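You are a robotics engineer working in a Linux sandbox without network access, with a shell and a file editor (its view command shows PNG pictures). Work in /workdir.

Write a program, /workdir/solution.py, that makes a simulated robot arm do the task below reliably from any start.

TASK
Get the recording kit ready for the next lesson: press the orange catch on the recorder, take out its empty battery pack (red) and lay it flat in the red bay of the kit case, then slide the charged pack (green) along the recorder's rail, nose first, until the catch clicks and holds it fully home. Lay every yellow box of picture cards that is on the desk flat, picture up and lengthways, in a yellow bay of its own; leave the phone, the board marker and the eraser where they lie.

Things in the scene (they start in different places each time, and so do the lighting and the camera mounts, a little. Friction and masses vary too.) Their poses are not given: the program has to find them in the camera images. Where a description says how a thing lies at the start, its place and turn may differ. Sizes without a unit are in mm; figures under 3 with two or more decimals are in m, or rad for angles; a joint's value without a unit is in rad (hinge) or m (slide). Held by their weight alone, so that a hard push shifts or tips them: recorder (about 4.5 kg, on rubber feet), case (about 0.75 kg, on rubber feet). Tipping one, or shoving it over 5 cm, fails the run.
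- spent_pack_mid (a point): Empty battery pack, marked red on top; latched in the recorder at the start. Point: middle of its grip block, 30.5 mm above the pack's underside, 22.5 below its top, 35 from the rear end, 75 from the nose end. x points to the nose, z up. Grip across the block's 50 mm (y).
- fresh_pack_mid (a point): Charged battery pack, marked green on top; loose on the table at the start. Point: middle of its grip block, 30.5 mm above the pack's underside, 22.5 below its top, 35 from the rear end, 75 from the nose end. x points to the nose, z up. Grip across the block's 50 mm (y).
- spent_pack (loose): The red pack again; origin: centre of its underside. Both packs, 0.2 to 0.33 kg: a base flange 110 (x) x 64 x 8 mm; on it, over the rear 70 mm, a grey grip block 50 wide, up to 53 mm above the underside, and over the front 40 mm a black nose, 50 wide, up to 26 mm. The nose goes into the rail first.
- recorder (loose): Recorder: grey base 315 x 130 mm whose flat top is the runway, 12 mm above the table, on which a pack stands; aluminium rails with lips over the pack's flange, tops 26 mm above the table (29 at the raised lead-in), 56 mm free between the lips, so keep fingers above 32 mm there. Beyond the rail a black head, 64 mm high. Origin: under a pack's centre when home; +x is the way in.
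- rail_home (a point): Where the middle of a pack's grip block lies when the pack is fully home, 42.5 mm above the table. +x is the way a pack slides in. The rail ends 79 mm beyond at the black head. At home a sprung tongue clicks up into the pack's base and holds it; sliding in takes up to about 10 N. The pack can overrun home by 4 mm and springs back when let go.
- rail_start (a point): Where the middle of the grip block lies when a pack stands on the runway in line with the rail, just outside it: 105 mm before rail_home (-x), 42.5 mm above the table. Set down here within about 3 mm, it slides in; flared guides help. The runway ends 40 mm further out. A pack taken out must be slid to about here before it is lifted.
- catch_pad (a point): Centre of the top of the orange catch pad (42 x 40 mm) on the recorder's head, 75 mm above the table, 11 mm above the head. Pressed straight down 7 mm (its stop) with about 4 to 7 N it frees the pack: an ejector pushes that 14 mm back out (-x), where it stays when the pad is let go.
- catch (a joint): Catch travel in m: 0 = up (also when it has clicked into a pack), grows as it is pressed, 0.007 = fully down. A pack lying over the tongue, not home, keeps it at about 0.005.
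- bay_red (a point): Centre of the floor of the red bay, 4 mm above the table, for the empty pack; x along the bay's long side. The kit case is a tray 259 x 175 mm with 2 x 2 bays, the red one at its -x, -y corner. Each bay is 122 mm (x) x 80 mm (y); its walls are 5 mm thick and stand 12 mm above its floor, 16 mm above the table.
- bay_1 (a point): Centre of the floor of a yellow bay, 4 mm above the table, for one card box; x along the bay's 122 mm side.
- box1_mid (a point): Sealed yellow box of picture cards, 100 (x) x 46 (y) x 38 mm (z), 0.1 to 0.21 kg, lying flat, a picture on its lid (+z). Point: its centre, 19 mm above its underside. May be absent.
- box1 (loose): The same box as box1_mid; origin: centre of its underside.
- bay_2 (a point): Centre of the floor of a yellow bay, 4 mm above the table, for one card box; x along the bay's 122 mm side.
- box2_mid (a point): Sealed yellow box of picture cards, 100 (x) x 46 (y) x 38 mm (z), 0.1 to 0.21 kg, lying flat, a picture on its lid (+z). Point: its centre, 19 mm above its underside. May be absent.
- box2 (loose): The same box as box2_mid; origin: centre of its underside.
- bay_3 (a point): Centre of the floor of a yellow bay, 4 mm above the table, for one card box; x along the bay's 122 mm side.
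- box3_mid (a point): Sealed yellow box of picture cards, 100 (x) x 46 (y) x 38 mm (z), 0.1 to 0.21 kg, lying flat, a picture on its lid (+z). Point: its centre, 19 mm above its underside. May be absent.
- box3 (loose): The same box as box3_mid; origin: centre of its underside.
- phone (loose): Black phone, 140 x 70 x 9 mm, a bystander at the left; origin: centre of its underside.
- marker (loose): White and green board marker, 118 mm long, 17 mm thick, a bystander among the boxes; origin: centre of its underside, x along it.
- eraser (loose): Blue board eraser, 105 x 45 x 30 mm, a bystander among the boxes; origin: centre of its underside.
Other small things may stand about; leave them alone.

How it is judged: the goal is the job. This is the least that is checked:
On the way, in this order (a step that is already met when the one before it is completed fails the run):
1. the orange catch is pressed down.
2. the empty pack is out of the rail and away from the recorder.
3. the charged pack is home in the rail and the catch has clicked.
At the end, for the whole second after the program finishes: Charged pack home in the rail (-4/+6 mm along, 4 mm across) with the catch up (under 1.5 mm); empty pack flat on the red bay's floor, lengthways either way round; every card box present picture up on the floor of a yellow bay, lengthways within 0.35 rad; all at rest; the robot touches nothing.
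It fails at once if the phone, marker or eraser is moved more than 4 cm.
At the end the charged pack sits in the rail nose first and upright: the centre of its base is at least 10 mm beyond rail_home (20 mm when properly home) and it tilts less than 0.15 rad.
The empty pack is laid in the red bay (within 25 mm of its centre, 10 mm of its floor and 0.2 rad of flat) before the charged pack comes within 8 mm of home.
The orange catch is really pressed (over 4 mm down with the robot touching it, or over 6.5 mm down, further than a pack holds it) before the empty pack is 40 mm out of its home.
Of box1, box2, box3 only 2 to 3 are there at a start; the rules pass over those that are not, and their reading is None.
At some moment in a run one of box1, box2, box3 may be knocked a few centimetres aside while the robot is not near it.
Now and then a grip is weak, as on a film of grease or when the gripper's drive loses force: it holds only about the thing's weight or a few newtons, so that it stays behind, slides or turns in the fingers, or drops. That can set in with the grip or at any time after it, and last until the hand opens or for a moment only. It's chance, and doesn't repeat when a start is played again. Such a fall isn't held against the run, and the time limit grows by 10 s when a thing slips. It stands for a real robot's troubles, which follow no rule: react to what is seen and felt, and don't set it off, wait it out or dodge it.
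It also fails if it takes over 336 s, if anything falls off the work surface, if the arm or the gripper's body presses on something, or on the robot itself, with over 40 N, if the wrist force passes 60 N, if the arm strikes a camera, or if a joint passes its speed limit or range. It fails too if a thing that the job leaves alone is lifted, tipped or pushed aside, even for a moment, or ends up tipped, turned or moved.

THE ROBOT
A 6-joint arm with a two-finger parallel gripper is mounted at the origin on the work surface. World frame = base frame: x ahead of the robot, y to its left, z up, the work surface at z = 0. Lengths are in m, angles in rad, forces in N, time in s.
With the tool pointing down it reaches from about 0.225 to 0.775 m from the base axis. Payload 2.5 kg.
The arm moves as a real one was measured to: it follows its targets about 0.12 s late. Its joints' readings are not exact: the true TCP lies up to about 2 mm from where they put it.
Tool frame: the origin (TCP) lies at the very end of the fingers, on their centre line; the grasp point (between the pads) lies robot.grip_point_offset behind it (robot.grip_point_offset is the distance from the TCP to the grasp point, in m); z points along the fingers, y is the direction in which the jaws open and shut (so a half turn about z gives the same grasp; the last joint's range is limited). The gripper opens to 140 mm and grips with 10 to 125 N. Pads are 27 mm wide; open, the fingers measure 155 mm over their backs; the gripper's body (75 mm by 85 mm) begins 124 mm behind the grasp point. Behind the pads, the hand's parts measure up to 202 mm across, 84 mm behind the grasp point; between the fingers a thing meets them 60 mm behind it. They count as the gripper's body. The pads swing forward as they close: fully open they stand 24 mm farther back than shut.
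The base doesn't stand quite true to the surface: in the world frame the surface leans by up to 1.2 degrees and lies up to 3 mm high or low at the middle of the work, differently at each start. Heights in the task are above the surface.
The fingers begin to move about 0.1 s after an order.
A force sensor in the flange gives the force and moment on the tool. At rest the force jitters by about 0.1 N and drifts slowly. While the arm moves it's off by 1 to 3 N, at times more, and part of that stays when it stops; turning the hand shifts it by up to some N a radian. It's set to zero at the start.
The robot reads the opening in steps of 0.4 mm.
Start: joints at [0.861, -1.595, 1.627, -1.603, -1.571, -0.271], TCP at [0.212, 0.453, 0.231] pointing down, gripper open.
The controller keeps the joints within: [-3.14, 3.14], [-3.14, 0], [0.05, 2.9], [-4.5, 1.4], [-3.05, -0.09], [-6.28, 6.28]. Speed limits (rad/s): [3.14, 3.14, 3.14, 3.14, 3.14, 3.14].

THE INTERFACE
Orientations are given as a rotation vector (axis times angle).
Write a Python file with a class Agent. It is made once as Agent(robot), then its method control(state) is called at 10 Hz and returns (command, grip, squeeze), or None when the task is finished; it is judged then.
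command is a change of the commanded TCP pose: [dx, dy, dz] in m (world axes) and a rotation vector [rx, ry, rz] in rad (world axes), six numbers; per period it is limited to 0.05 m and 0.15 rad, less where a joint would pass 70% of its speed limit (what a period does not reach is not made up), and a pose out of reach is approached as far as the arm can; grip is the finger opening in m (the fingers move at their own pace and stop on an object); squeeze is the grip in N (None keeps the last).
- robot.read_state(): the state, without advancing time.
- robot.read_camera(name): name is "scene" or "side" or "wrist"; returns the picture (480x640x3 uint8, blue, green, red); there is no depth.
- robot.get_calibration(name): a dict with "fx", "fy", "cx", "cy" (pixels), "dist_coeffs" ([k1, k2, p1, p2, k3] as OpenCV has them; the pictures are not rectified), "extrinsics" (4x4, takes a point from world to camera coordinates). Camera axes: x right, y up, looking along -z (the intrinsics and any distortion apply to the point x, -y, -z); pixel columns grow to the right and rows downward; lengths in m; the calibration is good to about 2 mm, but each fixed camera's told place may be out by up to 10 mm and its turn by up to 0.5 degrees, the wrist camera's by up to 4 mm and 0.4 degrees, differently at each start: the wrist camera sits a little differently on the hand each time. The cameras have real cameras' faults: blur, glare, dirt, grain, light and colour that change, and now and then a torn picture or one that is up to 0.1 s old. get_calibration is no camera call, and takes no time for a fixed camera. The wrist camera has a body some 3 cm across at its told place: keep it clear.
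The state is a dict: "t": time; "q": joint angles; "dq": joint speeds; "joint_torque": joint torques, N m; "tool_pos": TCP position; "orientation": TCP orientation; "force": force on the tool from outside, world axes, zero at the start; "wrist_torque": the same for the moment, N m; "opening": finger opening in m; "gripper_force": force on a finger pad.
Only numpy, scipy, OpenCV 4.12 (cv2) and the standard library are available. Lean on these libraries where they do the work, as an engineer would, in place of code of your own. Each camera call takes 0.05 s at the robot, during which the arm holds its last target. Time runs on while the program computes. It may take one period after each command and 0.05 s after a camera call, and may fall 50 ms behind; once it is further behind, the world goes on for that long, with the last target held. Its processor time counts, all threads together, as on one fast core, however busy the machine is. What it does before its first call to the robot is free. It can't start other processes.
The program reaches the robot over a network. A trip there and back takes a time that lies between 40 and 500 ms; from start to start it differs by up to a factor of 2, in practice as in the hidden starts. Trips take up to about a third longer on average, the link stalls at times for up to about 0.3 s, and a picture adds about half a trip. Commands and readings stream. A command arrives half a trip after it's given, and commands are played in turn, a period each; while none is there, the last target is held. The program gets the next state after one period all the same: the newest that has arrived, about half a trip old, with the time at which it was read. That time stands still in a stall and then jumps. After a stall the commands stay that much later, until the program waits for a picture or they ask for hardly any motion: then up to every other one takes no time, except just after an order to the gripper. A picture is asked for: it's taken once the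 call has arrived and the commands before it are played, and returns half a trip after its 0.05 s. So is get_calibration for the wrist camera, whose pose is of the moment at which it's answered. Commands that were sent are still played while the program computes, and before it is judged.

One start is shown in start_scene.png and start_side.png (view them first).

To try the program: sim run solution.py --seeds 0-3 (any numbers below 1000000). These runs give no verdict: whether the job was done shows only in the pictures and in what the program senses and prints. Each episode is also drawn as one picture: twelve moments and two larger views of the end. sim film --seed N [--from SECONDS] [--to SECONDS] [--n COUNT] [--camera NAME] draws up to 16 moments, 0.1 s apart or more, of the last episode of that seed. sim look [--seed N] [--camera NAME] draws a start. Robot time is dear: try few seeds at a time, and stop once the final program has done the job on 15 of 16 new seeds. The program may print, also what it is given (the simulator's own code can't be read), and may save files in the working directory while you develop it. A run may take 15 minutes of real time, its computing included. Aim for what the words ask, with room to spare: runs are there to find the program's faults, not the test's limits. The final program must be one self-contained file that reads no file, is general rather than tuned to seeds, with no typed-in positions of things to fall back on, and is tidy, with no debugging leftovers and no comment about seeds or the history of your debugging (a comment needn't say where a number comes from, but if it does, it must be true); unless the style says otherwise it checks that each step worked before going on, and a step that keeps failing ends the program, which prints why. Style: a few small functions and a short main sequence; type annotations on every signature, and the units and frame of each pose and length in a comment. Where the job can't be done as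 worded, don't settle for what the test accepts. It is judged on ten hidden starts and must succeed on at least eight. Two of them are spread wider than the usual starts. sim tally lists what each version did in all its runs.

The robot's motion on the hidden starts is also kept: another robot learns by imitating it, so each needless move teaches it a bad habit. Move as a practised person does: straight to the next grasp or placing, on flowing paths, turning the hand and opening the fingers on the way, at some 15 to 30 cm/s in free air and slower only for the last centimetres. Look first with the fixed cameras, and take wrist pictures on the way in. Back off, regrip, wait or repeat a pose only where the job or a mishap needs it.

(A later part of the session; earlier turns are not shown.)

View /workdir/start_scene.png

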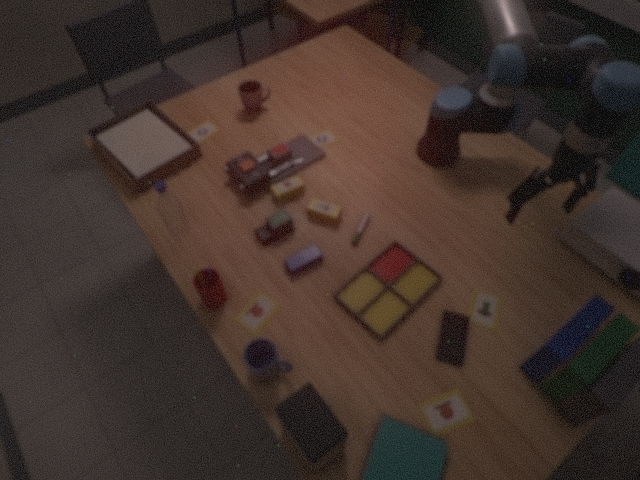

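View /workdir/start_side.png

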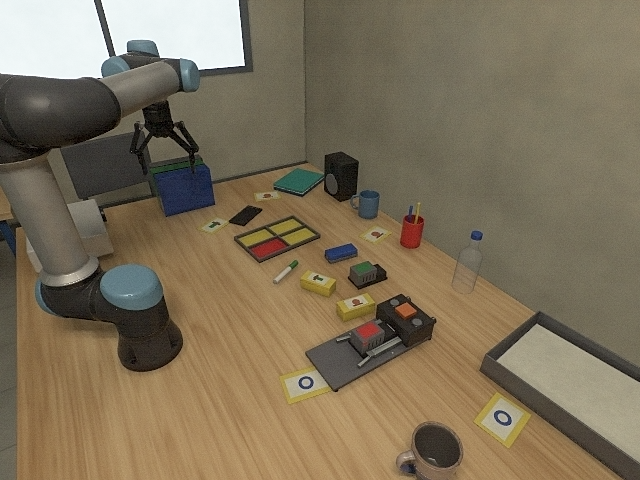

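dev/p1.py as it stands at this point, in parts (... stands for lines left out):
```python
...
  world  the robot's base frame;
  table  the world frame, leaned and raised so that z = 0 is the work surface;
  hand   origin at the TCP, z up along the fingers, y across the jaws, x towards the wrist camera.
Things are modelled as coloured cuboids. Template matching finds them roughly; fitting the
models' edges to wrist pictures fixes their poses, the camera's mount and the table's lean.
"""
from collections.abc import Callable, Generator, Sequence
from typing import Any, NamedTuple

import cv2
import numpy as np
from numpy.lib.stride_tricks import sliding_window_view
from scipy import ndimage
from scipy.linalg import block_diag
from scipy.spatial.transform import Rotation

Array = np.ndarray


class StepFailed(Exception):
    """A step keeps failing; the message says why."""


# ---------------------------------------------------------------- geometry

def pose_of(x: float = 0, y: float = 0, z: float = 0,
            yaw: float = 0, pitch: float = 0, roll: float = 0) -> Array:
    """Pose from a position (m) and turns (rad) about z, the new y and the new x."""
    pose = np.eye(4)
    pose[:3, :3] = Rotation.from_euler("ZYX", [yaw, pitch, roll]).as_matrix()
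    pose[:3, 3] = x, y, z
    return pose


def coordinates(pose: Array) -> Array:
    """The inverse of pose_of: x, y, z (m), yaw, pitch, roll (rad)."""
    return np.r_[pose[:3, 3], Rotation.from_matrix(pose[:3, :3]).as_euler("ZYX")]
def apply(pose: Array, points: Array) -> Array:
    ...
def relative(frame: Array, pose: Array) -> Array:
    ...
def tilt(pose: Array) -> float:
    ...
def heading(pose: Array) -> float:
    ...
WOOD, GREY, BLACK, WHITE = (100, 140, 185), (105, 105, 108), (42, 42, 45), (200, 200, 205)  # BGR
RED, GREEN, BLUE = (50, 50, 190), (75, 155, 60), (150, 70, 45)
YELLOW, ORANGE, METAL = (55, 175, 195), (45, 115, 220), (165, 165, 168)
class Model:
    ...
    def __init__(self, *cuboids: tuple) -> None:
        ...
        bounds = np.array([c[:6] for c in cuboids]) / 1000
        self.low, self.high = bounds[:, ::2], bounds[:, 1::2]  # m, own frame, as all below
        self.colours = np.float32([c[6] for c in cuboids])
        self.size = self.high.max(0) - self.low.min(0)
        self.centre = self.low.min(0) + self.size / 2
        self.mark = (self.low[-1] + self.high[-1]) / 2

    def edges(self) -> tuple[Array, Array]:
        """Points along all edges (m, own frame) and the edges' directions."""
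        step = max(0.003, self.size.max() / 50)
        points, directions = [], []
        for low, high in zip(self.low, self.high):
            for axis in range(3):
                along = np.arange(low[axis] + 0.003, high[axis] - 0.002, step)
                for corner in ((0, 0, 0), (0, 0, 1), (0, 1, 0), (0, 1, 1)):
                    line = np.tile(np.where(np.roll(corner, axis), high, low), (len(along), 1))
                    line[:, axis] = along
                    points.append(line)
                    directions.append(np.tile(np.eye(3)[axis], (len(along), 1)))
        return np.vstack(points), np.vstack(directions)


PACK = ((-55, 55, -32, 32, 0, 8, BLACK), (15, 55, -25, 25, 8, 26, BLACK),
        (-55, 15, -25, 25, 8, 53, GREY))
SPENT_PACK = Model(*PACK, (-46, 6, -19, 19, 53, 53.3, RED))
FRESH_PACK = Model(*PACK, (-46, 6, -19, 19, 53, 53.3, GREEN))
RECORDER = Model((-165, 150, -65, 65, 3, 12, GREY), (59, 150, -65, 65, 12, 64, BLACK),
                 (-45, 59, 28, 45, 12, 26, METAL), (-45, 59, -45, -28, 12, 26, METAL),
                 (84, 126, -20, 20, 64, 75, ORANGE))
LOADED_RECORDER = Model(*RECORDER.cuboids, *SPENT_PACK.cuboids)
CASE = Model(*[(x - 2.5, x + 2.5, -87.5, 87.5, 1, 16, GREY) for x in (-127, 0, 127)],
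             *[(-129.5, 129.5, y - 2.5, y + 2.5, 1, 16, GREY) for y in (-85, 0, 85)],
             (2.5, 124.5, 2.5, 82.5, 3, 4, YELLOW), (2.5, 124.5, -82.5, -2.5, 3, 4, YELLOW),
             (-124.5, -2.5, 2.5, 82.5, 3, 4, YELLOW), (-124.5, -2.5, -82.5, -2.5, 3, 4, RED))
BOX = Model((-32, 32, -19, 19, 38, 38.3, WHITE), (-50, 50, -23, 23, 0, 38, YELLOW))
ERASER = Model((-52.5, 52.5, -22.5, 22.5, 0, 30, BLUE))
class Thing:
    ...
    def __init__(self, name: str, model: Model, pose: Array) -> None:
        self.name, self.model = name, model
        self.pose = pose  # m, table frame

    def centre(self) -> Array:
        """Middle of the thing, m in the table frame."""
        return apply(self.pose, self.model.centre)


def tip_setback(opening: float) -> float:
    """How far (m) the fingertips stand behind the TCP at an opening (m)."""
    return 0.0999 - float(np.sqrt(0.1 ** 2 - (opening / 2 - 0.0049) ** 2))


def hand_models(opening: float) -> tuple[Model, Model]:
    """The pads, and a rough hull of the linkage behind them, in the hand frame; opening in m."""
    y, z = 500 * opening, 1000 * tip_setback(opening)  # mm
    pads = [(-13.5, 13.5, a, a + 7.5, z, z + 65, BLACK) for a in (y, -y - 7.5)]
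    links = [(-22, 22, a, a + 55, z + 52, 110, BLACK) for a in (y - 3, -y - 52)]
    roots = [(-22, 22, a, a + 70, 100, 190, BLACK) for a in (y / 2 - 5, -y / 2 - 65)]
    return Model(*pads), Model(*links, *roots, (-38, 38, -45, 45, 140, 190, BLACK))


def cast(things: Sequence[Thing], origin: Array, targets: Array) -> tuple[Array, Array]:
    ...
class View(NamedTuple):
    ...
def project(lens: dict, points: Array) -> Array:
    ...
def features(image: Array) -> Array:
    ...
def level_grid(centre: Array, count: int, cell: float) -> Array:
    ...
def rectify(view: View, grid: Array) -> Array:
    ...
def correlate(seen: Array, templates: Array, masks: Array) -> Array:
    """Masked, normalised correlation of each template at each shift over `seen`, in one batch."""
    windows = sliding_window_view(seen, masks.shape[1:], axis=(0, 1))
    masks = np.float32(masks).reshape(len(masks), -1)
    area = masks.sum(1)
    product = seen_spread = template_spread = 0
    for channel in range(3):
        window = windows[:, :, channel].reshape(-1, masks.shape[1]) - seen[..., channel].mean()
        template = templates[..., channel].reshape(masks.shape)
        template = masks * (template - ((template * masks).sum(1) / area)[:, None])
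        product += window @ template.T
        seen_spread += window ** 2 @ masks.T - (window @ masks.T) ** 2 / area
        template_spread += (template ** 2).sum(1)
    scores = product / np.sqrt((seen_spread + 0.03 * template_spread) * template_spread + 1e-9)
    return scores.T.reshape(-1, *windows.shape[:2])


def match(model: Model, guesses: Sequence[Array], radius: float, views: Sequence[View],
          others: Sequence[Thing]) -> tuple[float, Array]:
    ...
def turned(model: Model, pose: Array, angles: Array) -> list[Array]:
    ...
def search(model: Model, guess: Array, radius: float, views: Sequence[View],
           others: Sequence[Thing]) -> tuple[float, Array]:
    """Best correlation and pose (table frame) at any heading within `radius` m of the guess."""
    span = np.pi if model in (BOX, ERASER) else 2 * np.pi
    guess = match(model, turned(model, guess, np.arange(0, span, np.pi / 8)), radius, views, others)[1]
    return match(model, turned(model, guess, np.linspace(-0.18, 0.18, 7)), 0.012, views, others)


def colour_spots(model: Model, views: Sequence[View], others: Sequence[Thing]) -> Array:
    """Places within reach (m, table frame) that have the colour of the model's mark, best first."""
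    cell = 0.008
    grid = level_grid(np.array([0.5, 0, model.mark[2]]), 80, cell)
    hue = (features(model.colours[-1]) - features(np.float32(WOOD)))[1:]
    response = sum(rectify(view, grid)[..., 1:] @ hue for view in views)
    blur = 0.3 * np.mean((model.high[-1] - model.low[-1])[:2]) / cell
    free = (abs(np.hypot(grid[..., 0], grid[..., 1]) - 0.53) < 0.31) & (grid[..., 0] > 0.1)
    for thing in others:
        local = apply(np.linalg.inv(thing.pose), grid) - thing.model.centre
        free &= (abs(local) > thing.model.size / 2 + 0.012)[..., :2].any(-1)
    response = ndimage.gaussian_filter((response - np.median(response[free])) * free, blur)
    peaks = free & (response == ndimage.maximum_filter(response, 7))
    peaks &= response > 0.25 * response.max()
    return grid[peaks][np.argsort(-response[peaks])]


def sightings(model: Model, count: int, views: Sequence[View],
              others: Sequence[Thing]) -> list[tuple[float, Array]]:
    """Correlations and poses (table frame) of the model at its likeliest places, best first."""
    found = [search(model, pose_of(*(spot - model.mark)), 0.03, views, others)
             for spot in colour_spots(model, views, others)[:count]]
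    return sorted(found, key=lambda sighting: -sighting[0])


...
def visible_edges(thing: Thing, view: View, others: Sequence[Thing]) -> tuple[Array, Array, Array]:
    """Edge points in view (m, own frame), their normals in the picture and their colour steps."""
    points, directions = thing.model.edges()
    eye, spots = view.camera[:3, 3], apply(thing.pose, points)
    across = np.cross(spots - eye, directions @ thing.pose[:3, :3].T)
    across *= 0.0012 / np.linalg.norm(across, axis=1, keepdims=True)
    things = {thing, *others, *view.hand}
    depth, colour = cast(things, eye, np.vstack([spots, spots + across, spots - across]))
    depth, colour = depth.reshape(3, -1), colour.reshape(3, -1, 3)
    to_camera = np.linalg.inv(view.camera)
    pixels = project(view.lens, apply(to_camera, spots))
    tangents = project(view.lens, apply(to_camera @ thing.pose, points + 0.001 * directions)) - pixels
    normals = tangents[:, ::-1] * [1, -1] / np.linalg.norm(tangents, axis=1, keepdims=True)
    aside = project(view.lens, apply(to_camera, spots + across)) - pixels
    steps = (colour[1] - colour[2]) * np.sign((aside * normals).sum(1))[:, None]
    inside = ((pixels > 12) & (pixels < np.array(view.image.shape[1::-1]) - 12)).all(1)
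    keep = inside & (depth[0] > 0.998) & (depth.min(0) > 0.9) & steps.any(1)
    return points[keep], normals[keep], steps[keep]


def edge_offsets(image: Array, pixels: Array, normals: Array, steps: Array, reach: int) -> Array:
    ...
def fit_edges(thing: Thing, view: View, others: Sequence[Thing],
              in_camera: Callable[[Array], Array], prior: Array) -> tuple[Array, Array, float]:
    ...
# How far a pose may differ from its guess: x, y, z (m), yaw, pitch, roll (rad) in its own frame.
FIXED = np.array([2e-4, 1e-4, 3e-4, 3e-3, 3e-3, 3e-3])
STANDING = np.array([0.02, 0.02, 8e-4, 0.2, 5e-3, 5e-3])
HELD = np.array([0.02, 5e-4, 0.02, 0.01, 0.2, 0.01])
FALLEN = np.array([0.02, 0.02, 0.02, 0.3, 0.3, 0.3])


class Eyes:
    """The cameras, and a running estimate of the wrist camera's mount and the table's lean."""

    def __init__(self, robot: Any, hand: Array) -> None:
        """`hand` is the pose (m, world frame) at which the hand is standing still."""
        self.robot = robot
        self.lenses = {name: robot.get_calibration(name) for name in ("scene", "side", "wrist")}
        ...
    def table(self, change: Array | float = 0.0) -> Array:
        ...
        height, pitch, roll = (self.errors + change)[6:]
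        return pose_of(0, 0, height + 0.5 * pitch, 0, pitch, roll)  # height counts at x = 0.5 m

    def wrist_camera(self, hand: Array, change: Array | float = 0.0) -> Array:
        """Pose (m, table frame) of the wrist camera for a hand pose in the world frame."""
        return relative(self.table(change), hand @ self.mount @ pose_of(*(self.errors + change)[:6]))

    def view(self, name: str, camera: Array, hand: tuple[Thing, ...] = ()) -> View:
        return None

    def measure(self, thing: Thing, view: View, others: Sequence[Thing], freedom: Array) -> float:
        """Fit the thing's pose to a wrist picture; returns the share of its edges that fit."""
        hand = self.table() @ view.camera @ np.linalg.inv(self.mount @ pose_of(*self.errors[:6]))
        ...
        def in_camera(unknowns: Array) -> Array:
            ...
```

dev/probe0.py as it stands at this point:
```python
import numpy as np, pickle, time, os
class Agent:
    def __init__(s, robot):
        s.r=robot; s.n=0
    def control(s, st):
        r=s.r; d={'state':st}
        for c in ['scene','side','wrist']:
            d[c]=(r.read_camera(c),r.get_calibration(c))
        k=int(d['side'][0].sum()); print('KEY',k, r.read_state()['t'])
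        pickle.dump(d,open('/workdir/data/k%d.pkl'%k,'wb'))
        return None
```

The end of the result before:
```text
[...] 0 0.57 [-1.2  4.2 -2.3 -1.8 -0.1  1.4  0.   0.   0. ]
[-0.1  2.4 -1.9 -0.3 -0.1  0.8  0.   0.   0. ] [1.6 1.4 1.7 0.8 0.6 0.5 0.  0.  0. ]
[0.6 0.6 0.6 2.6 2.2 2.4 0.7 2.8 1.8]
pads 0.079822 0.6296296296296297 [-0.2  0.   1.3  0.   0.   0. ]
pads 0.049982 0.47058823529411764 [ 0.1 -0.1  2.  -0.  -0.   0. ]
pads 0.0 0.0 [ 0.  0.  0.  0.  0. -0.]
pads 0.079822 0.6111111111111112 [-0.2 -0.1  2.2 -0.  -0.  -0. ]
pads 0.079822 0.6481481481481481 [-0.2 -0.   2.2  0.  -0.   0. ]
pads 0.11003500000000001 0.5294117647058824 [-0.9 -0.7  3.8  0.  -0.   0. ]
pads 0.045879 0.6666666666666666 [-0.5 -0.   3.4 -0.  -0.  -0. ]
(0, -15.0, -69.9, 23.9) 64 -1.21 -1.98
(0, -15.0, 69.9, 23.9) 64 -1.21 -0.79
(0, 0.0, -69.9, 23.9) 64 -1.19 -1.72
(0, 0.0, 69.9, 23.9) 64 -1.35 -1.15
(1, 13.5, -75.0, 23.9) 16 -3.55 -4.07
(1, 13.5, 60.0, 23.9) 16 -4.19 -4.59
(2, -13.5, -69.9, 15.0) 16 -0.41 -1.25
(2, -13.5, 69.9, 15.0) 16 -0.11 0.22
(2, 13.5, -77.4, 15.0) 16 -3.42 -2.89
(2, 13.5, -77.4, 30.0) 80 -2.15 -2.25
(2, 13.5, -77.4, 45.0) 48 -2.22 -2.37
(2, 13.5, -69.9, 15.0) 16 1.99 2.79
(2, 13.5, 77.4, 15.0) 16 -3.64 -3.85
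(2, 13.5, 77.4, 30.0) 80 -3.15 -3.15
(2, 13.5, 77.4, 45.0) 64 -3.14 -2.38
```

```bash
cd /workdir/dev; sed -i 's/pads = \[(-13.5, 13.5, a, a + 7.5, z, z + 65, BLACK) for a in (y, -y - 7.5)\]/pads = [(-12.7, 12.7, a, a + 6.5, z + 2, z + 65, BLACK) for a in (y, -y - 6.5)]/' p1.py; python3 t2.py | grep -E "^\[|pads|^[0-9]"
python3 - <<'E'
s=open('p1.py').read()
s=s[:s.index("    def view(self, name")]
s+='''    def view(self, name: str, image: Array, camera: Array, *hand: Thing) -> View:
        """Wrap a picture taken from a camera pose (m, table frame)."""
        image = np.float32(image)
        return View(image, cv2.blur(image, (3, 3)), self.lenses[name], camera, hand)

    def fixed_views(self) -> list[View]:
        """Take a picture with each fixed camera."""
        return [self.view(name, self.robot.read_camera(name),
                          np.linalg.inv(self.lenses[name]["extrinsics"] @ self.table()))
                for name in ("scene", "side")]

    def wrist_view(self, shot: Shot) -> View:
        """A wrist picture, placed according to the present estimates."""
        hand = relative(self.table(), shot.hand)
        parts = (Thing("hand", model, hand) for model in hand_models(shot.opening))
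        return self.view("wrist", shot.image, self.wrist_camera(shot.hand), *parts)

    def measure(self, thing: Thing, shot: Shot, others: Sequence[Thing], freedom: Array) -> float:
        """Fit the thing's pose to a wrist picture; returns the share of its edges that fit.

        The pads, and things standing on a known level, also improve the estimated errors.
        """
        def in_camera(unknowns: Array) -> Array:
            change = unknowns[:9] * (np.arange(9) < (6 if freedom is FIXED else 9)) * telling
            return relative(self.wrist_camera(shot.hand, change), thing.pose @ pose_of(*unknowns[9:]))

        telling = freedom is FIXED or freedom is STANDING and thing.model is not ERASER
        prior = block_diag(self.covariance, np.diag(freedom ** 2))
        unknowns, covariance, share = fit_edges(thing, self.wrist_view(shot), others, in_camera, prior)
        thing.pose = thing.pose @ pose_of(*unknowns[9:] * (freedom > 0.01))
        if telling and share > GOOD_SHARE:
            self.errors, self.covariance = self.errors + unknowns[:9], covariance[:9, :9]
        return share


# ---------------------------------------------------------------- the desk

HOME, ENTRY = pose_of(0, 0, 0.012), pose_of(-0.118, 0, 0.012)  # of a pack, m, recorder frame
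CATCH = pose_of(0.105, 0, 0.075)  # top of the pad, m, recorder frame
CATCH_TRAVEL, EJECTION = 0.007, 0.014  # m
RED_BAY, *YELLOW_BAYS = (pose_of(x, y, 0.004)  # middles of the floors, m, case frame
                         for x in (-0.0635, 0.0635) for y in (-0.0425, 0.0425))
BAY_SIZE = np.array([0.122, 0.080])  # m
HALF_TURN = pose_of(yaw=np.pi)
RESTS = [np.eye(4)] + [pose_of(roll=k * np.pi / 2) for k in (1, -1, 2)] + [pose_of(pitch=-np.pi / 2)]


class Desk:
    """What lies where."""

    def __init__(self, eyes: Eyes) -> None:
        """Find everything with the fixed cameras."""
        self.eyes = eyes
        self.things: list[Thing] = []
        self.views = eyes.fixed_views()
        self.case = self.discover("kit case", CASE)
        self.recorder = self.discover("recorder", LOADED_RECORDER)
        self.fresh = self.discover("charged pack", FRESH_PACK)
        self.things += [Thing("eraser", ERASER, pose)
                        for score, pose in sightings(ERASER, self.views, self.things) if score > 0.5]
        self.boxes = [self.discover("card box", BOX) for _ in range(2)]
        self.seek_third_box(self.views, 0.5)

    def discover(self, name: str, model: Model) -> Thing:
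        """Add a thing that has to be there, taking new pictures if it doesn't show."""
        for _ in range(TRIES):
            found = sightings(model, self.views, self.things)
            if found and found[0][0] > 0.44:
                self.things.append(Thing(name, model, found[0][1]))
                return self.things[-1]
            self.views = self.eyes.fixed_views()
        raise StepFailed(f"the fixed cameras don't show the {name}")

    def seek_third_box(self, views: Sequence[View], least_score: float) -> None:
        """Add one more box if the fixed pictures show one."""
        found = sightings(BOX, views, self.things)
        if found and found[0][0] > least_score:
            self.boxes.append(Thing("card box", BOX, found[0][1]))
            self.things.append(self.boxes[-1])

    def others(self, thing: Thing | None) -> list[Thing]:
        """All things but this one."""
        return [other for other in self.things if other is not thing]

    def floor(self, point: Array) -> float:
        """Height (m) of the runway, bay floor or table under a point (m, table frame)."""
        for base, height in ((self.recorder, HOME[2, 3]), (self.case, RED_BAY[2, 3])):
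            if base.covers(point, 0.0):
                return height
        return 0.0

    def ceiling(self, start: Array, end: Array, margin: float, ignored: Thing | None) -> float:
        """Height (m) of the tallest thing within `margin` m of a line (m, table frame)."""
        line = np.linspace(start, end, 30)
        return max([LOW_THINGS] + [apply(thing.pose, thing.model.corners)[:, 2].max()
                                   for thing in self.others(ignored) if thing.covers(line, margin).any()])

    def room(self, hand: Array, opening: float, ignored: Thing) -> float:
        """Least gap (m) between the backs of the fingers and other things; hand in the table frame."""
        backs = np.array([(x, side * (opening / 2 + y), z) for x in (-0.0135, 0, 0.0135)
                          for side in (1, -1) for y, z in FINGER_BACK])
        gaps = []
        for thing in self.others(ignored):
            local = apply(relative(thing.pose, hand), backs)[:, None]
            gaps.append(np.maximum(thing.model.low - local, local - thing.model.high).max(2).min())
        return float(min(gaps))

    def rail_depth(self, pack: Thing) -> float | None:
        """How far (m) a pack is beyond home along the rail; None if it isn't lined up with it."""
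        local = relative(self.recorder.pose @ HOME, pack.pose)
        x, y, z = local[:3, 3]
        lined_up = -0.14 < x < 0.01 and abs(y) < 0.006 and abs(z) < 0.008 and local[0, 0] > 0.99
        return float(x) if lined_up and tilt(local) < 0.2 else None

    def in_bay(self, thing: Thing, bay: Array) -> bool:
        """Whether the thing lies flat, upright and lengthways in a bay (pose in the case frame)."""
        local = relative(self.case.pose @ bay, thing.pose)
        inside = abs(apply(local, thing.model.corners)[:, :2]) < BAY_SIZE / 2 + 0.002
        return bool(inside.all() and tilt(local) < 0.08 and abs(local[1, 0]) < 0.25 and local[2, 3] < 0.005)

    def update(self, thing: Thing, shot: Shot, radius: float) -> bool:
        """Find an upright thing within `radius` m of where it should stand; True if it is there."""
        others = self.others(thing)
        score, pose = search(thing.model, thing.pose, radius, [self.eyes.wrist_view(shot)], others)
        trial = Thing(thing.name, thing.model, pose)
        if score < 0.5 or self.eyes.measure(trial, shot, others, STANDING) < GOOD_SHARE:
            return False
        thing.pose = trial.pose
        return True

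    def update_held(self, thing: Thing, shot: Shot) -> bool:
        """See how the thing sits between the fingers; False if it is far from how it was gripped."""
        for x, z, pitch in ((0, 0, 0), (0, -0.01, 0), (0.01, 0, 0), (-0.01, 0, 0),  # m, m, rad
                            (-0.007, -0.005, 0.2), (0.007, -0.005, -0.2)):
            trial = Thing(thing.name, thing.model, thing.pose @ pose_of(x, 0, z, pitch=pitch))
            if self.eyes.measure(trial, shot, self.others(thing), HELD) > GOOD_SHARE:
                slip = apply(trial.pose, thing.model.corners) - apply(thing.pose, thing.model.corners)
                if abs(slip).max() > 0.004:
                    thing.pose = trial.pose
                return True
        return False

    def update_fallen(self, thing: Thing, shot: Shot) -> bool:
        """Find a thing that may have tumbled near where it was last known; True if it is there."""
        view, others, model = self.eyes.wrist_view(shot), self.others(thing), thing.model
        found = []
        for spot in level_grid(thing.centre(), 1, 0.06).reshape(-1, 3):
            for rest in RESTS:
                score, pose = search(model, model.resting(rest, spot, self.floor(spot)), 0.035, [view], others)
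                found.append((score + 0.1 * (rest is RESTS[0]), pose))
        best = 0.0
        for score, pose in sorted(found, key=lambda sighting: -sighting[0])[:10]:
            trial = Thing(thing.name, model, pose)
            share = [self.eyes.measure(trial, shot, others, FALLEN) for _ in range(2)][-1]
            if score > 0.5 and share > GOOD_SHARE and score + share > best:
                best, thing.pose = score + share, trial.pose
        floor = self.floor(thing.centre())
        if best and tilt(thing.pose) < 0.08 and abs(thing.pose[2, 3] - floor) < 0.007:
            thing.pose = pose_of(*thing.pose[:2, 3], floor, heading(thing.pose))
            thing.upset = not self.update(thing, shot, 0.01)
        return best > 0


# ---------------------------------------------------------------- the arm

Steps = Generator[tuple[Array, float, float], None, Any]  # yields one command per period


def hand_pose(state: dict) -> Array:
    """Pose (m, world frame) of the hand frame in a robot state."""
    pose = pose_of(*state["tool_pos"])
    pose[:3, :3] = Rotation.from_rotvec(state["orientation"]).as_matrix() * [1, -1, -1]
    return pose


def raised(pose: Array, height: float) -> Array:
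    """The pose (table frame) so many m higher."""
    return pose_of(z=height) @ pose


class Arm:
    """Smooth motion through hand poses given in the table frame."""

    def __init__(self, robot: Any, state: dict) -> None:
        self.robot, self.state = robot, state
        self.eyes = Eyes(robot, hand_pose(state))
        self.target = coordinates(hand_pose(state))  # m and rad, world frame; yaw is not wrapped
        self.opening = WIDE_OPEN  # m, as ordered

    def aim(self) -> Array:
        """The commanded hand pose, m in the table frame."""
        return relative(self.eyes.table(), pose_of(*self.target))

    def hand(self) -> Array:
        """The measured hand pose, m in the table frame."""
        return relative(self.eyes.table(), hand_pose(self.state))

    def turn_to(self, pose: Array) -> float:
        """The least turn (rad) to the pose's heading that keeps the last joint in range."""
        yaws = heading(pose) + 2 * np.pi * np.array([-1, 0, 1])
        return float(min(yaws[abs(yaws) < YAW_RANGE] - self.target[3], key=abs))

    def pushed(self, direction: Array, limit: float) -> Callable[[], bool]:
        """A test for whether the force along a direction has grown by `limit` N from now."""
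        before = self.state["force"]
        return lambda: (self.state["force"] - before) @ direction > limit

    def follow(self, path: Sequence[Array], stop: Callable[[], bool] = bool) -> Steps:
        """Command one set of coordinates (m, rad, world frame) per period; False if stopped."""
        for point in path:
            if stop():
                return False
            turn = pose_of(*point)[:3, :3] @ pose_of(*self.target)[:3, :3].T
            command = np.r_[point[:3] - self.target[:3], Rotation.from_matrix(turn).as_rotvec()]
            self.target = point
            yield command, self.opening, SQUEEZE
        return True

    def wait(self, duration: float, stop: Callable[[], bool] = bool) -> Steps:
        """Hold the target for `duration` s; False if stopped sooner."""
        return (yield from self.follow([self.target] * round(duration / PERIOD), stop))

    def move(self, *legs: tuple[Array, float], stop: Callable[[], bool] = bool) -> Steps:
        """Pass through (pose in the table frame, speed in m/s) legs, rounding off the corners."""
        points, times = [self.target], [0.0]
        for pose, speed in legs:
            point = coordinates(self.eyes.table() @ pose)
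            point[3] = self.target[3] + self.turn_to(self.eyes.table() @ pose)
            way, turn = np.linalg.norm((point - points[-1]).reshape(2, 3), axis=1)
            times.append(times[-1] + max(way / speed, turn / TURN_SPEED, 1e-3))
            points.append(point)
        lags, weights = np.linspace(0, BLEND, 25), np.hanning(25)
        ticks = np.arange(PERIOD, times[-1] + BLEND + 0.7 * PERIOD, PERIOD)
        line = make_interp_spline(times, points, k=1)(np.clip(ticks[:, None] - lags, 0, times[-1]))
        return (yield from self.follow([*np.average(line, 1, weights)[:-1], points[-1]], stop))

    def arc(self, goal: Array, height: float) -> list[tuple[Array, float]]:
        """Legs to a pose (table frame) that cross over with the TCP at least `height` m up."""
        start = self.aim()
        return [(raised(start, max(0, height - start[2, 3])), LIFT_SPEED),
                (raised(goal, max(0, height - goal[2, 3])), FREE_SPEED), (goal, LIFT_SPEED)]

    def shoot(self) -> Steps:
        """Let the hand come to rest and return a wrist picture."""
        yield from self.wait(0.2)
        image, state = self.robot.read_camera("wrist"), self.robot.read_state()
        self.state = state
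        return Shot(image, hand_pose(state), state["opening"])


# ---------------------------------------------------------------- handling things

class Grasp(NamedTuple):
    """A way to hold a thing."""
    hand: Array  # pose, m, in the thing's frame
    width: float  # m between the pads


def grasps(model: Model) -> list[tuple[float, Grasp]]:
    """Grasps from above, each with a cost; the cheapest is over the centre of mass."""
    if model is BOX:
        ways = [(60 * abs(x), pose_of(x, 0, 0.017), 0.046) for x in (0, 0.012, -0.012, 0.025, -0.025)]
        ways.append((4.0, pose_of(0, 0, 0.008, np.pi / 2), 0.1))
    else:
        ways = [(60 * abs(x), pose_of(x - 0.01, 0, 0.024), 0.05) for x in (0, 0.01, -0.012, -0.025)]
    return [(cost, Grasp(hand @ flip, width)) for cost, hand, width in ways for flip in (np.eye(4), HALF_TURN)]


def best_grasp(arm: Arm, desk: Desk, thing: Thing, choices: Sequence[tuple[float, Grasp]]) -> Grasp:
    """The grasp that leaves the fingers room and needs the least turning."""
    def cost(choice: tuple[float, Grasp]) -> float:
        hand = thing.pose @ choice[1].hand
        room = desk.room(hand, choice[1].width + FINGER_PLAY, thing)
        return choice[0] + abs(arm.turn_to(hand)) + 1500 * max(0.0, 0.003 - room)

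    return min(choices, key=cost)[1]


def approach(arm: Arm, desk: Desk, hand: Array, opening: float) -> Steps:
    """Go over everything to a pose (table frame), set the opening (m) on the way, take a picture."""
    def open_when_clear() -> bool:
        if arm.aim()[2, 3] > min(height, hand[2, 3]) - 0.01:
            arm.opening = opening
        return False

    height = desk.ceiling(arm.aim()[:3, 3], hand[:3, 3], 0.06, None) + CLEARANCE
    yield from arm.move(*arm.arc(hand, height), stop=open_when_clear)
    return (yield from arm.shoot())


def sight(arm: Arm, desk: Desk, thing: Thing, shot: Shot) -> Steps:
    """Measure the recorder or the case, taking the picture again if it is no good."""
    for _ in range(TRIES):
        if desk.update(thing, shot, 0.03):
            return
        shot = yield from arm.shoot()
    raise StepFailed(f"the wrist camera doesn't show the {thing.name}")


def hunt(arm: Arm, desk: Desk, thing: Thing) -> Steps:
    """Look from higher up for a thing that fell or is not where it was."""
    for attempt in range(TRIES):
        above = pose_of(*thing.centre()[:2], SURVEY_HEIGHT, arm.target[3] + 0.4 * (attempt > 0))
        shot = yield from approach(arm, desk, above @ pose_of(-0.03), WIDE_OPEN)
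        if desk.update_fallen(thing, shot):
            return
        loose = [other for other in desk.others(thing) if other not in (desk.case, desk.recorder)]
        found = sightings(thing.model, arm.eyes.fixed_views(), loose if attempt % 2 else desk.others(thing))
        if found and found[0][0] > 0.35:
            thing.pose = found[0][1]
    raise StepFailed(f"the {thing.name} is nowhere to be seen")


def locate(arm: Arm, desk: Desk, thing: Thing) -> Steps:
    """Bring the open hand above the thing and measure it and its neighbours."""
    if not thing.upset:
        grasp = best_grasp(arm, desk, thing, grasps(thing.model))
        hand = thing.pose @ grasp.hand
        hand[2, 3] = max(LOOK_HEIGHT, desk.ceiling(hand[:3, 3], hand[:3, 3], 0.06, None) + CLEARANCE)
        shot = yield from approach(arm, desk, hand, grasp.width + 2 * FINGER_PLAY)
        if desk.rail_depth(thing) is not None:
            desk.update(desk.recorder, shot, 0.01)
        thing.upset = not desk.update(thing, shot, 0.06)
        for other in desk.others(thing):
            if other.model in (BOX, ERASER) and np.linalg.norm(other.centre() - thing.centre()) < 0.13:
                desk.update(other, shot, 0.02)
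    if thing.upset:
        yield from hunt(arm, desk, thing)


def grip(arm: Arm, desk: Desk, thing: Thing, grasp: Grasp) -> Steps:
    """Lower the fingers round the thing and close them; True if they hold it."""
    hand = thing.pose @ grasp.hand
    arm.opening = grasp.width + FINGER_PLAY
    legs = [(hand @ pose_of(z=0.05), LIFT_SPEED), (hand, CAREFUL_SPEED if thing.upset else NEAR_SPEED)]
    if thing.upset or np.linalg.norm((hand - arm.aim())[:2, 3]) > 0.02:
        legs[:1] = arm.arc(legs[0][0], desk.ceiling(arm.aim()[:3, 3], hand[:3, 3], 0.06, None) + CLEARANCE)
    if not (yield from arm.move(*legs, stop=arm.pushed(UP, BUMP))):
        thing.upset = True
        return False
    arm.opening = grasp.width - 0.012
    yield from arm.wait(2.0, lambda: arm.state["gripper_force"] > 5 or arm.state["opening"] < grasp.width + 0.001)
    if abs(arm.state["opening"] - grasp.width) < 0.004:
        return True
    yield from release(arm, grasp)
    return False


def lost(arm: Arm, thing: Thing, grasp: Grasp) -> bool:
    """Whether the fingers have shut on nothing; until then the thing's pose follows the hand."""
    if arm.state["opening"] < grasp.width - 0.005:
        thing.upset = True
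        return True
    thing.pose = arm.hand() @ np.linalg.inv(grasp.hand)
    return False


def release(arm: Arm, grasp: Grasp, stop: Callable[[], bool] = bool) -> Steps:
    """Open the fingers just clear of the thing; False if `stop` comes true meanwhile."""
    arm.opening = grasp.width + FINGER_PLAY
    calm = True
    for _ in range(3):
        yield from arm.wait(PERIOD)
        calm &= not stop()
    return calm


def carrying_legs(arm: Arm, desk: Desk, thing: Thing, grasp: Grasp, goal: Array) -> list[tuple[Array, float]]:
    """Legs that lift the held thing clear and bring it above its goal pose (table frame)."""
    height = desk.ceiling(thing.centre(), goal[:3, 3], 0.075, thing) + CLEARANCE
    hand = raised(goal, height - goal[2, 3]) @ grasp.hand
    return arm.arc(hand, hand[2, 3])


def lay(arm: Arm, thing: Thing, grasp: Grasp, goal: Array, *legs: tuple[Array, float]) -> Steps:
    """After the legs, lower the held thing to its goal pose (table frame) and let go.

    True if it stayed in the fingers and met nothing on the way down.
    """
    def mishap() -> bool:
        return lost(arm, thing, grasp) or bumped() and thing.pose[2, 3] > goal[2, 3] + 0.003

    bumped, hand = arm.pushed(UP, BUMP), goal @ grasp.hand
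    arrived = yield from arm.move(*legs, (raised(hand, 0.018), LIFT_SPEED), (hand, SET_SPEED), stop=mishap)
    thing.upset = not ((yield from release(arm, grasp, mishap if arrived else bool)) and arrived)
    if not thing.upset:
        thing.pose = goal
    return not thing.upset


def roll_over(arm: Arm, desk: Desk, thing: Thing) -> Steps:
    """Give a tumbled thing a quarter turn towards upright, with the hand leaning to and fro."""
    raise StepFailed("tumbled")
    yield


def handle(arm: Arm, desk: Desk, thing: Thing, done: Callable[[], bool],
           deliver: Callable[[Arm, Desk, Thing, Grasp], Steps]) -> Steps:
    """Find, grip and deliver a thing, over again until it is felt or seen to be in its place."""
    for _ in range(2 * TRIES):
        yield from locate(arm, desk, thing)
        if done():
            return
        if tilt(thing.pose) > 0.8:
            yield from roll_over(arm, desk, thing)
            continue
        grasp = best_grasp(arm, desk, thing, grasps(thing.model))
        if (yield from grip(arm, desk, thing, grasp)) and (yield from deliver(arm, desk, thing, grasp)):
            return
    raise StepFailed(f"the {thing.name} could not be brought to its place")


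def check_hold(arm: Arm, desk: Desk, pack: Thing, grasp: Grasp, below: Thing) -> Steps:
    """Measure the held pack and the thing below; returns the grasp as seen, or lets go and None."""
    shot = yield from arm.shoot()
    if not lost(arm, pack, grasp):
        yield from sight(arm, desk, below, shot)
        if desk.update_held(pack, shot) or desk.update_held(pack, (yield from arm.shoot())):
            return Grasp(relative(pack.pose, arm.hand()), grasp.width)
        floor = pose_of(*pack.pose[:2, 3], desk.floor(pack.centre()), heading(pack.pose))
        yield from arm.move((floor @ grasp.hand, CAREFUL_SPEED), stop=arm.pushed(UP, BUMP))
    pack.upset = True
    yield from release(arm, grasp)
    return None


# ---------------------------------------------------------------- the job

def bay_goal(arm: Arm, desk: Desk, bay: Array, grasp: Grasp) -> Array:
    """Pose (table frame) for the held thing in a bay (case frame), whichever way round is nearer."""
    return min((desk.case.pose @ bay @ flip for flip in (np.eye(4), HALF_TURN)),
               key=lambda goal: abs(arm.turn_to(goal @ grasp.hand)))


def eject(arm: Arm, desk: Desk) -> Steps:
    """Press the catch until the empty pack is seen to have sprung back; returns that pack."""
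    recorder = desk.recorder
    shot = yield from approach(arm, desk, recorder.pose @ pose_of(0.04, 0, 0.125), 0.09)
    yield from sight(arm, desk, recorder, shot)
    recorder.model = RECORDER
    spent = Thing("empty pack", SPENT_PACK, recorder.pose @ HOME @ pose_of(-EJECTION))
    desk.things.append(spent)
    for attempt in range(TRIES):
        pad = recorder.pose @ CATCH
        arm.opening = 0.0
        yield from arm.move(*arm.arc(raised(pad, 0.008), pad[2, 3] + CLEARANCE),
                            (raised(pad, -CATCH_TRAVEL - 0.001 * (1 + attempt)), CAREFUL_SPEED),
                            stop=arm.pushed(UP, 15.0))
        yield from arm.wait(0.2)
        yield from locate(arm, desk, spent)
        if (desk.rail_depth(spent) or 0.0) < -EJECTION / 2:
            return spent
    raise StepFailed("pressing the catch doesn't free the empty pack")


def stow_spent(arm: Arm, desk: Desk, pack: Thing, grasp: Grasp) -> Steps:
    """Slide the held pack out of the rail and lay it in the red bay; True if that went well."""
    while (desk.rail_depth(pack) or -1.0) > ENTRY[0, 3] + 0.012:
        stuck = arm.pushed(desk.recorder.pose[:3, 0], JAM)
        slide = pose_of(*desk.recorder.pose[:3, 0] * (ENTRY[0, 3] - desk.rail_depth(pack)))
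        if not (yield from arm.move((slide @ arm.aim(), SLIDE_SPEED),
                                    stop=lambda: lost(arm, pack, grasp) or stuck())):
            yield from release(arm, grasp)
            return False
        if not (grasp := (yield from check_hold(arm, desk, pack, grasp, desk.recorder))):
            return False
    legs = carrying_legs(arm, desk, pack, grasp, bay_goal(arm, desk, RED_BAY, grasp))
    if not (yield from arm.move(*legs, stop=lambda: lost(arm, pack, grasp))):
        return False
    if not (grasp := (yield from check_hold(arm, desk, pack, grasp, desk.case))):
        return False
    return (yield from lay(arm, pack, grasp, bay_goal(arm, desk, RED_BAY, grasp)))


def insert_fresh(arm: Arm, desk: Desk, pack: Thing, grasp: Grasp) -> Steps:
    """Set the held pack on the runway, slide it home and let go; only a look tells if it latched."""
    recorder, legs = desk.recorder, []
    if desk.rail_depth(pack) is None:
        carry = carrying_legs(arm, desk, pack, grasp, recorder.pose @ ENTRY)
        if not (yield from arm.move(*carry, stop=lambda: lost(arm, pack, grasp))):
            return False
        if not (grasp := (yield from check_hold(arm, desk, pack, grasp, recorder))):
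            return False
        entry = raised(recorder.pose @ ENTRY @ grasp.hand, 0.001)
        legs = [(raised(entry, 0.015), LIFT_SPEED), (entry, SET_SPEED)]
    for depth, speed in ((-0.09, SET_SPEED), (-0.02, SLIDE_SPEED), (0.0025, SET_SPEED)):  # m, m/s
        if depth > (desk.rail_depth(pack) or -1.0):
            legs.append((recorder.pose @ HOME @ pose_of(depth) @ grasp.hand, speed))
    stuck = arm.pushed(UP - recorder.pose[:3, 0], JAM)
    pack.upset = not (yield from arm.move(*legs, stop=lambda: lost(arm, pack, grasp) or stuck()))
    if not pack.upset:
        pack.pose = recorder.pose @ HOME
        yield from arm.wait(0.1)
    yield from release(arm, grasp)
    return False


def stow_box(arm: Arm, desk: Desk, box: Thing, grasp: Grasp) -> Steps:
    """Lay the held box in the nearest free yellow bay; True if that went well."""
    free = [bay for bay in YELLOW_BAYS if not any(other.covers((desk.case.pose @ bay)[:3, 3], 0.03)
                                                  for other in desk.boxes if other is not box)]
    bay = min(free, key=lambda bay: np.linalg.norm((desk.case.pose @ bay)[:3, 3] - box.centre()))
    goal = bay_goal(arm, desk, bay, grasp)
    return (yield from lay(arm, box, grasp, goal, *carrying_legs(arm, desk, box, grasp, goal)))


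def job(arm: Arm) -> Steps:
    """The main sequence."""
    shot = Shot(arm.robot.read_camera("wrist"), hand_pose(arm.state), arm.state["opening"])
    arm.eyes.measure(arm.eyes.wrist_view(shot).hand[0], shot, [], FIXED)
    desk = Desk(arm.eyes)
    spent = yield from eject(arm, desk)
    yield from handle(arm, desk, spent, lambda: desk.in_bay(spent, RED_BAY), stow_spent)
    yield from handle(arm, desk, desk.fresh, lambda: (desk.rail_depth(desk.fresh) or -1.0) > -0.004, insert_fresh)
    for box in sorted(desk.boxes, key=lambda box: np.linalg.norm(box.centre() - arm.aim()[:3, 3])):
        yield from handle(arm, desk, box, lambda: any(desk.in_bay(box, bay) for bay in YELLOW_BAYS), stow_box)
    above = pose_of(*desk.case.centre()[:2], SURVEY_HEIGHT, arm.target[3]) @ pose_of(-0.1)
    shot = yield from approach(arm, desk, above, arm.opening)
    for thing in (desk.case, spent, *desk.boxes):
        desk.update(thing, shot, 0.02)


class Agent:
    """Plays the job, one command per control period."""

    def __init__(self, robot: Any) -> None:
        self.arm = Arm(robot, robot.read_state())
        self.steps = job(self.arm)

    def control(self, state: dict) -> tuple[Array, float, float] | None:
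        """The next (pose change in m and rad along world axes, opening in m, squeeze in N)."""
        self.arm.state = state
        try:
            return next(self.steps, None)
        except StepFailed as reason:
            print(f"Stopped: {reason}.")
            return None
'''
s=s.replace('''Array = np.ndarray
''','''Array = np.ndarray

PERIOD, BLEND = 0.1, 0.45  # s: control period; time over which a path's corners are rounded
FREE_SPEED, LIFT_SPEED, SLIDE_SPEED = 0.28, 0.18, 0.12  # m/s
NEAR_SPEED, SET_SPEED, CAREFUL_SPEED = 0.09, 0.04, 0.02  # m/s
TURN_SPEED, YAW_RANGE = 1.2, 4.6  # rad/s; rad to either side of the world's x axis
LOOK_HEIGHT, SURVEY_HEIGHT = 0.085, 0.14  # m, of the TCP above the table for a wrist picture
CLEARANCE, LOW_THINGS = 0.022, 0.038  # m: gap kept over things; height assumed taken anywhere
WIDE_OPEN, FINGER_PLAY = 0.14, 0.014  # m: full opening; opening beyond a thing's width
FINGER_BACK = ((0.008, 0.002), (0.009, 0.02), (0.011, 0.038), (0.018, 0.05), (0.033, 0.07))  # m out, up
SQUEEZE, BUMP, JAM = 25.0, 7.0, 25.0  # N: grip; unexpected contact; stuck in the rail
GOOD_SHARE = 0.42  # of a model's edges have to fit a picture
TRIES = 3
UP = np.array([0.0, 0.0, 1.0])
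''')
s=s.replace("from scipy.linalg","from scipy.interpolate import make_interp_spline\nfrom scipy.linalg").replace("from typing","from itertools import product\nfrom typing")
s=s.replace("    product = seen_spread","    overlap = seen_spread").replace("product += ","overlap += ").replace("scores = product /","scores = overlap /")
s=s.replace('''
    def edges(self)''','''        self.corners = np.array([corner for box in bounds for corner in product(*box.reshape(3, 2))])

    def resting(self, turn: Array, spot: Array, floor: float) -> Array:
        """Pose (m, table frame) that is turned so, centred over a spot and lies at height `floor`."""
        x, y, _ = spot - apply(turn, self.centre)
        return pose_of(x, y, floor - apply(turn, self.corners)[:, 2].min()) @ turn

    def edges(self)''')
s=s.replace('''        self.pose = pose  # m, table frame
''','''        self.pose = pose  # m, table frame
        self.upset = False  # whether it may have fallen, so that it need not be standing level
''').replace('''        return apply(self.pose, self.model.centre)
''','''        return apply(self.pose, self.model.centre)

    def covers(self, points: Array, margin: float) -> Array:
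        """Which points (m, table frame) lie within `margin` m of the thing, seen from above."""
        unturn = pose_of(yaw=-heading(self.pose))
        corners, points = apply(unturn @ self.pose, self.model.corners), apply(unturn, points)
        return ((points > corners.min(0) - margin) & (points < corners.max(0) + margin))[..., :2].all(-1)
''').replace('''        local = apply(np.linalg.inv(thing.pose), grid) - thing.model.centre
        free &= (abs(local) > thing.model.size / 2 + 0.012)[..., :2].any(-1)
''','''        free &= ~thing.covers(grid, 0.012)
''').replace("model: Model, count: int, views","model: Model, views").replace("[:count]]","[:5]]")
s=s.replace('''class Eyes:''','''class Shot(NamedTuple):
    """A wrist picture as it was taken."""
    image: Array
    hand: Array  # pose, m, world frame
    opening: float  # m


class Eyes:''').replace("things = {thing, *others, *view.hand}","things = [thing, *others, *view.hand]")
open('../solution.py','w').write(s)
E
cat > tail.py <<'E'

# ======== dev logging
import pickle as _pk, traceback as _tb
np.set_printoptions(precision=1,suppress=True,linewidth=200)
_L={'log':[],'meas':[],'txt':[],'shots':[],'fallen':[],'fixed':[]}; _A=[]
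_M={id(v):k for k,v in list(globals().items()) if isinstance(v,Model)}
def _p(*a): _L['txt'].append(' '.join(map(str,(round(_A[0].arm.state['t'],1),)+a)))
def _ser(t): return (t.name,_M.get(id(t.model)),t.pose.copy())
def _co(p):
    import warnings
    with warnings.catch_warnings():
        warnings.simplefilter('ignore'); return coordinates(p)*1e3
def _sid(shot):
    if not _L['shots'] or _L['shots'][-1][0] is not shot.image: _L['shots'].append(tuple(shot))
    return len(_L['shots'])-1
_sc=[0]; _se=search
def search(*a):
    r=_se(*a); _sc[0]=r[0]; return r
_m=Eyes.measure; _D=[]
def _measure(self,t,shot,others,fr):
    b=_ser(t); e0=self.errors.copy(); r=_m(self,t,shot,others,fr); f=[k for k in('FIXED','STANDING','HELD','FALLEN') if globals()[k] is fr][0]
    if f!='FALLEN':
        _L['meas'].append((_sid(shot),b,_ser(t),[_ser(o) for o in others],f,e0,self.errors.copy(),r))
        _p('   meas',_sid(shot),t.name,f,'%.2f %.2f'%(_sc[0],r),_co(relative(b[2],t.pose)) if f=='HELD' else _co(t.pose)[:4],self.errors*1e3)
    return r
Eyes.measure=_measure
_u=Desk.update
def _update(self,t,shot,*a):
    _D[:]=[self]; r=_u(self,t,shot,*a)
    if not r: _p('   MISS',_sid(shot),t.name,round(_sc[0],2))
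    return r
Desk.update=_update
_uf=Desk.update_fallen
def _update_f(self,t,shot):
    b=_ser(t); r=_uf(self,t,shot); _p('!FALLEN',_sid(shot),t.name,r,t.upset,_co(b[2]),_co(t.pose))
    _L['fallen'].append((_sid(shot),b,_ser(t),[_ser(o) for o in self.others(t)],'FALLEN',self.eyes.errors.copy(),self.eyes.errors.copy(),r)); return r
Desk.update_fallen=_update_f
_fv=Eyes.fixed_views
def _fixed(self):
    v=_fv(self); _L['fixed'].append([np.uint8(x.image) for x in v]); return v
Eyes.fixed_views=_fixed
_ph=['']
def _wrap(n):
    f=globals()[n]
    def g(*a,**k):
        _ph.append(n); _p('>',n,*[x.name for x in a if isinstance(x,Thing)]); r=yield from f(*a,**k); _ph.pop()
        if (r is False and n!='insert_fresh') or (n=='check_hold' and r is None): _p('!FAIL',n)
        return r
    globals()[n]=g
for _n in 'eject hunt locate grip lay roll_over check_hold stow_spent insert_fresh stow_box release pull_out'.split():
    if _n in globals(): _wrap(_n)
_Ag=Agent
def _inject(ag,state,r): return r
class Agent(_Ag):
    def control(self,state):
        _A[:]=[self]
        try: r=_Ag.control(self,state)
        except Exception: r=None; print(_tb.format_exc())
        if r is not None: r=_inject(self,state,r)
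        _L['log'].append((dict(state),self.arm.aim(),self.arm.hand(),self.arm.opening,_ph[-1]))
        if r is None or len(_L['log'])%100==0 and 0 or np.linalg.norm(state['force'])>40:
            if r is None and _D:
                d=_D[0]; print('END home',_co(relative(d.recorder.pose@HOME,d.fresh.pose))[[0,1,3]],*[min((_co(relative(d.case.pose@b,t.pose)) for b in [RED_BAY]+YELLOW_BAYS),key=lambda c:np.hypot(*c[:2]))[[0,1,3]] for t in d.things if t.model in(BOX,SPENT_PACK)])
                print('\n'.join(x for x in _L['txt'] if '!' in x))
            _L['lenses']=self.arm.eyes.lenses; _L['mount']=self.arm.eyes.mount
            k=int(abs(_L['lenses']['side']['extrinsics'][0,3])*1e9); print('KEY',k); _pk.dump(_L,open('/workdir/data/k%d.pkl'%k,'wb'))
        return r
E
cat > run.sh <<'E'
#!/bin/bash
cd /workdir; cat solution.py dev/tail.py $2 > dev/logged.py; sim run dev/logged.py --seeds $1 > /tmp/o.txt; grep -vE "KEY|^ *$|printed:" /tmp/o.txt | sed 's/(forces smoothed.*limit)//'
python3 - <<'P'
import re,os
for blk in re.split(r'(?m)^(?=seed \d+:)',open('/tmp/o.txt').read()):
    m=re.search(r'seed (\d+):.*?KEY (\d+)',blk,re.S)
    if m: os.rename(f'/workdir/data/k{m[2]}.pkl',f'/workdir/data/run{m[1]}.pkl')
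P
E
cat > show.py <<'E'
import sys,pickle,numpy as np
np.set_printoptions(precision=1,suppress=True,linewidth=200)
L=pickle.load(open(f'/workdir/data/run{sys.argv[1]}.pkl','rb'))
if len(sys.argv)==2: print('\n'.join(L['txt']))
r=list(map(float,sys.argv[2:]))
for st,a,h,o,ph in L['log']:
    if any(x<=st['t']<=y for x,y in zip(r[::2],r[1::2])): print('%.2f'%st['t'],ph,a[:3,3]*1e3,h[:3,3]*1e3,'o %.0f %.1f g %.0f'%(o*1e3,st['opening']*1e3,st['gripper_force']),st['force'])
E
chmod +x run.sh; ./run.sh 2; python3 show.py 2
```

```text
15 0.97 [ 3.3 -0.1 -2.7 -0.8 -1.5  0.3  0.   0.   0. ]
14 0.95 [-0.9  1.2 -0.5 -1.3 -0.2  0.4  0.   0.   0. ]
13 0.89 [-2.4 -0.1 -1.5 -0.2  0.6 -0.   0.   0.   0. ]
12 0.84 [ 0.3 -0.9 -3.  -0.7 -0.5 -0.1  0.   0.   0. ]
11 0.89 [-1.7  2.2  2.   0.4  0.9  0.7  0.   0.   0. ]
10 0.84 [ 2.   1.5  2.3 -2.5 -1.4  0.2  0.   0.   0. ]
9 0.89 [-1.9  0.1 -0.7 -0.5  0.2 -0.3  0.   0.   0. ]
8 0.97 [ 0.9  0.7 -0.6  0.2 -0.3  0.5  0.   0.   0. ]
7 0.89 [ 0.6  0.2 -1.1 -1.3 -0.6  0.3  0.   0.   0. ]
6 0.89 [-1.4  0.5 -2.7 -1.2  0.   0.4  0.   0.   0. ]
5 0.78 [-1.2 -3.2  0.7 -0.3  0.2 -1.   0.   0.   0. ]
4 0.97 [-0.4 -1.6  2.2 -1.5 -0.  -0.5  0.   0.   0. ]
3 0.92 [-0.2 -0.1 -1.9 -1.3 -0.5  0.2  0.   0.   0. ]
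2 0.84 [-1.   2.1  1.3  0.   0.3  0.5  0.   0.   0. ]
1 0.84 [ 2.   1.5 -0.6 -0.7 -0.7  0.7  0.   0.   0. ]
0 0.73 [-1.2  2.  -1.  -2.  -0.1  0.7  0.   0.   0. ]
[-0.2  0.4 -0.5 -0.8 -0.2  0.2  0.   0.   0. ] [1.6 1.4 1.7 0.8 0.6 0.5 0.  0.  0. ]
[0.6 0.6 0.5 2.5 2.2 2.3 0.6 2.7 1.8]
pads 0.079822 0.7291666666666666 [ 0.3 -0.3  2.1  0.   0.   0. ]
pads 0.049982 0.8636363636363636 [ 0.4 -0.3  2.4 -0.  -0.   0. ]
pads 0.0 0.0 [ 0.  0.  0. -0.  0.  0.]
pads 0.079822 0.75 [ 0.3 -0.3  2.6 -0.  -0.   0. ]
pads 0.079822 0.8125 [ 0.4 -0.2  2.2  0.  -0.   0. ]
pads 0.11003500000000001 0.75 [ 0.1 -0.1  1.9  0.   0.   0. ]
pads 0.045879 0.8636363636363636 [ 0.8 -0.3  3.9 -0.   0.   0. ]
seed 2: ran (14.61 s, 0.55 s of it while the program computed)
  peaks : {'wrist_N': 42.44, 'joint_speed': 0.24}
    Stopped: the wrist camera doesn't show the recorder.
    END home [ -29.3 -242.6  473.8] [ -10.1  358.7 2263.5] [ 20.8 119.  120. ] [  53.1  221.1 1963.5] [-105.7  542.3 -102.3]
seed 2 drawn, picture: /workdir/pics/film_20_2.png
1 run
0.1    meas 0 hand FIXED 0.00 0.84 [ 212.4  452.6  231.2 1132. ] [-0.9  2.   1.3 -0.1  0.4  0.5  0.   0.   0. ]
0.1 > eject
4.0    meas 1 recorder STANDING 0.75 0.60 [ 562.2  261.3    0.  -201.1] [-1.1  1.8  1.4 -0.2 -0.3  1.3 -1.1 14.7  8.3]
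5.7 > locate empty pack
7.3    meas 2 recorder STANDING 0.62 0.12 [563.3 208.6   0.  285.7] [-1.1  1.8  1.4 -0.2 -0.3  1.3 -1.1 14.7  8.3]
7.3    MISS 2 recorder 0.62
7.3    meas 2 empty pack STANDING 0.91 0.57 [ 547.6  263.1   12.  -224.1] [-1.   1.9  1.4 -0.2 -0.1  1.  -0.4 15.7  8.6]
7.3 > locate empty pack
8.3    meas 3 recorder STANDING 0.61 0.08 [566.8 209.2   0.  318.5] [-1.   1.9  1.4 -0.2 -0.1  1.  -0.4 15.7  8.6]
8.3    MISS 3 recorder 0.61
8.3    meas 3 empty pack STANDING 0.91 0.57 [ 547.7  262.9   12.  -222.3] [-1.   1.9  1.4 -0.2  0.   0.7 -0.  15.3  8.7]
8.3 > grip empty pack
9.9 > stow_spent empty pack
11.2 > check_hold empty pack recorder
11.7    MISS 4 recorder 0.41
12.2    MISS 5 recorder 0.42
12.7    MISS 6 recorder 0.42
```

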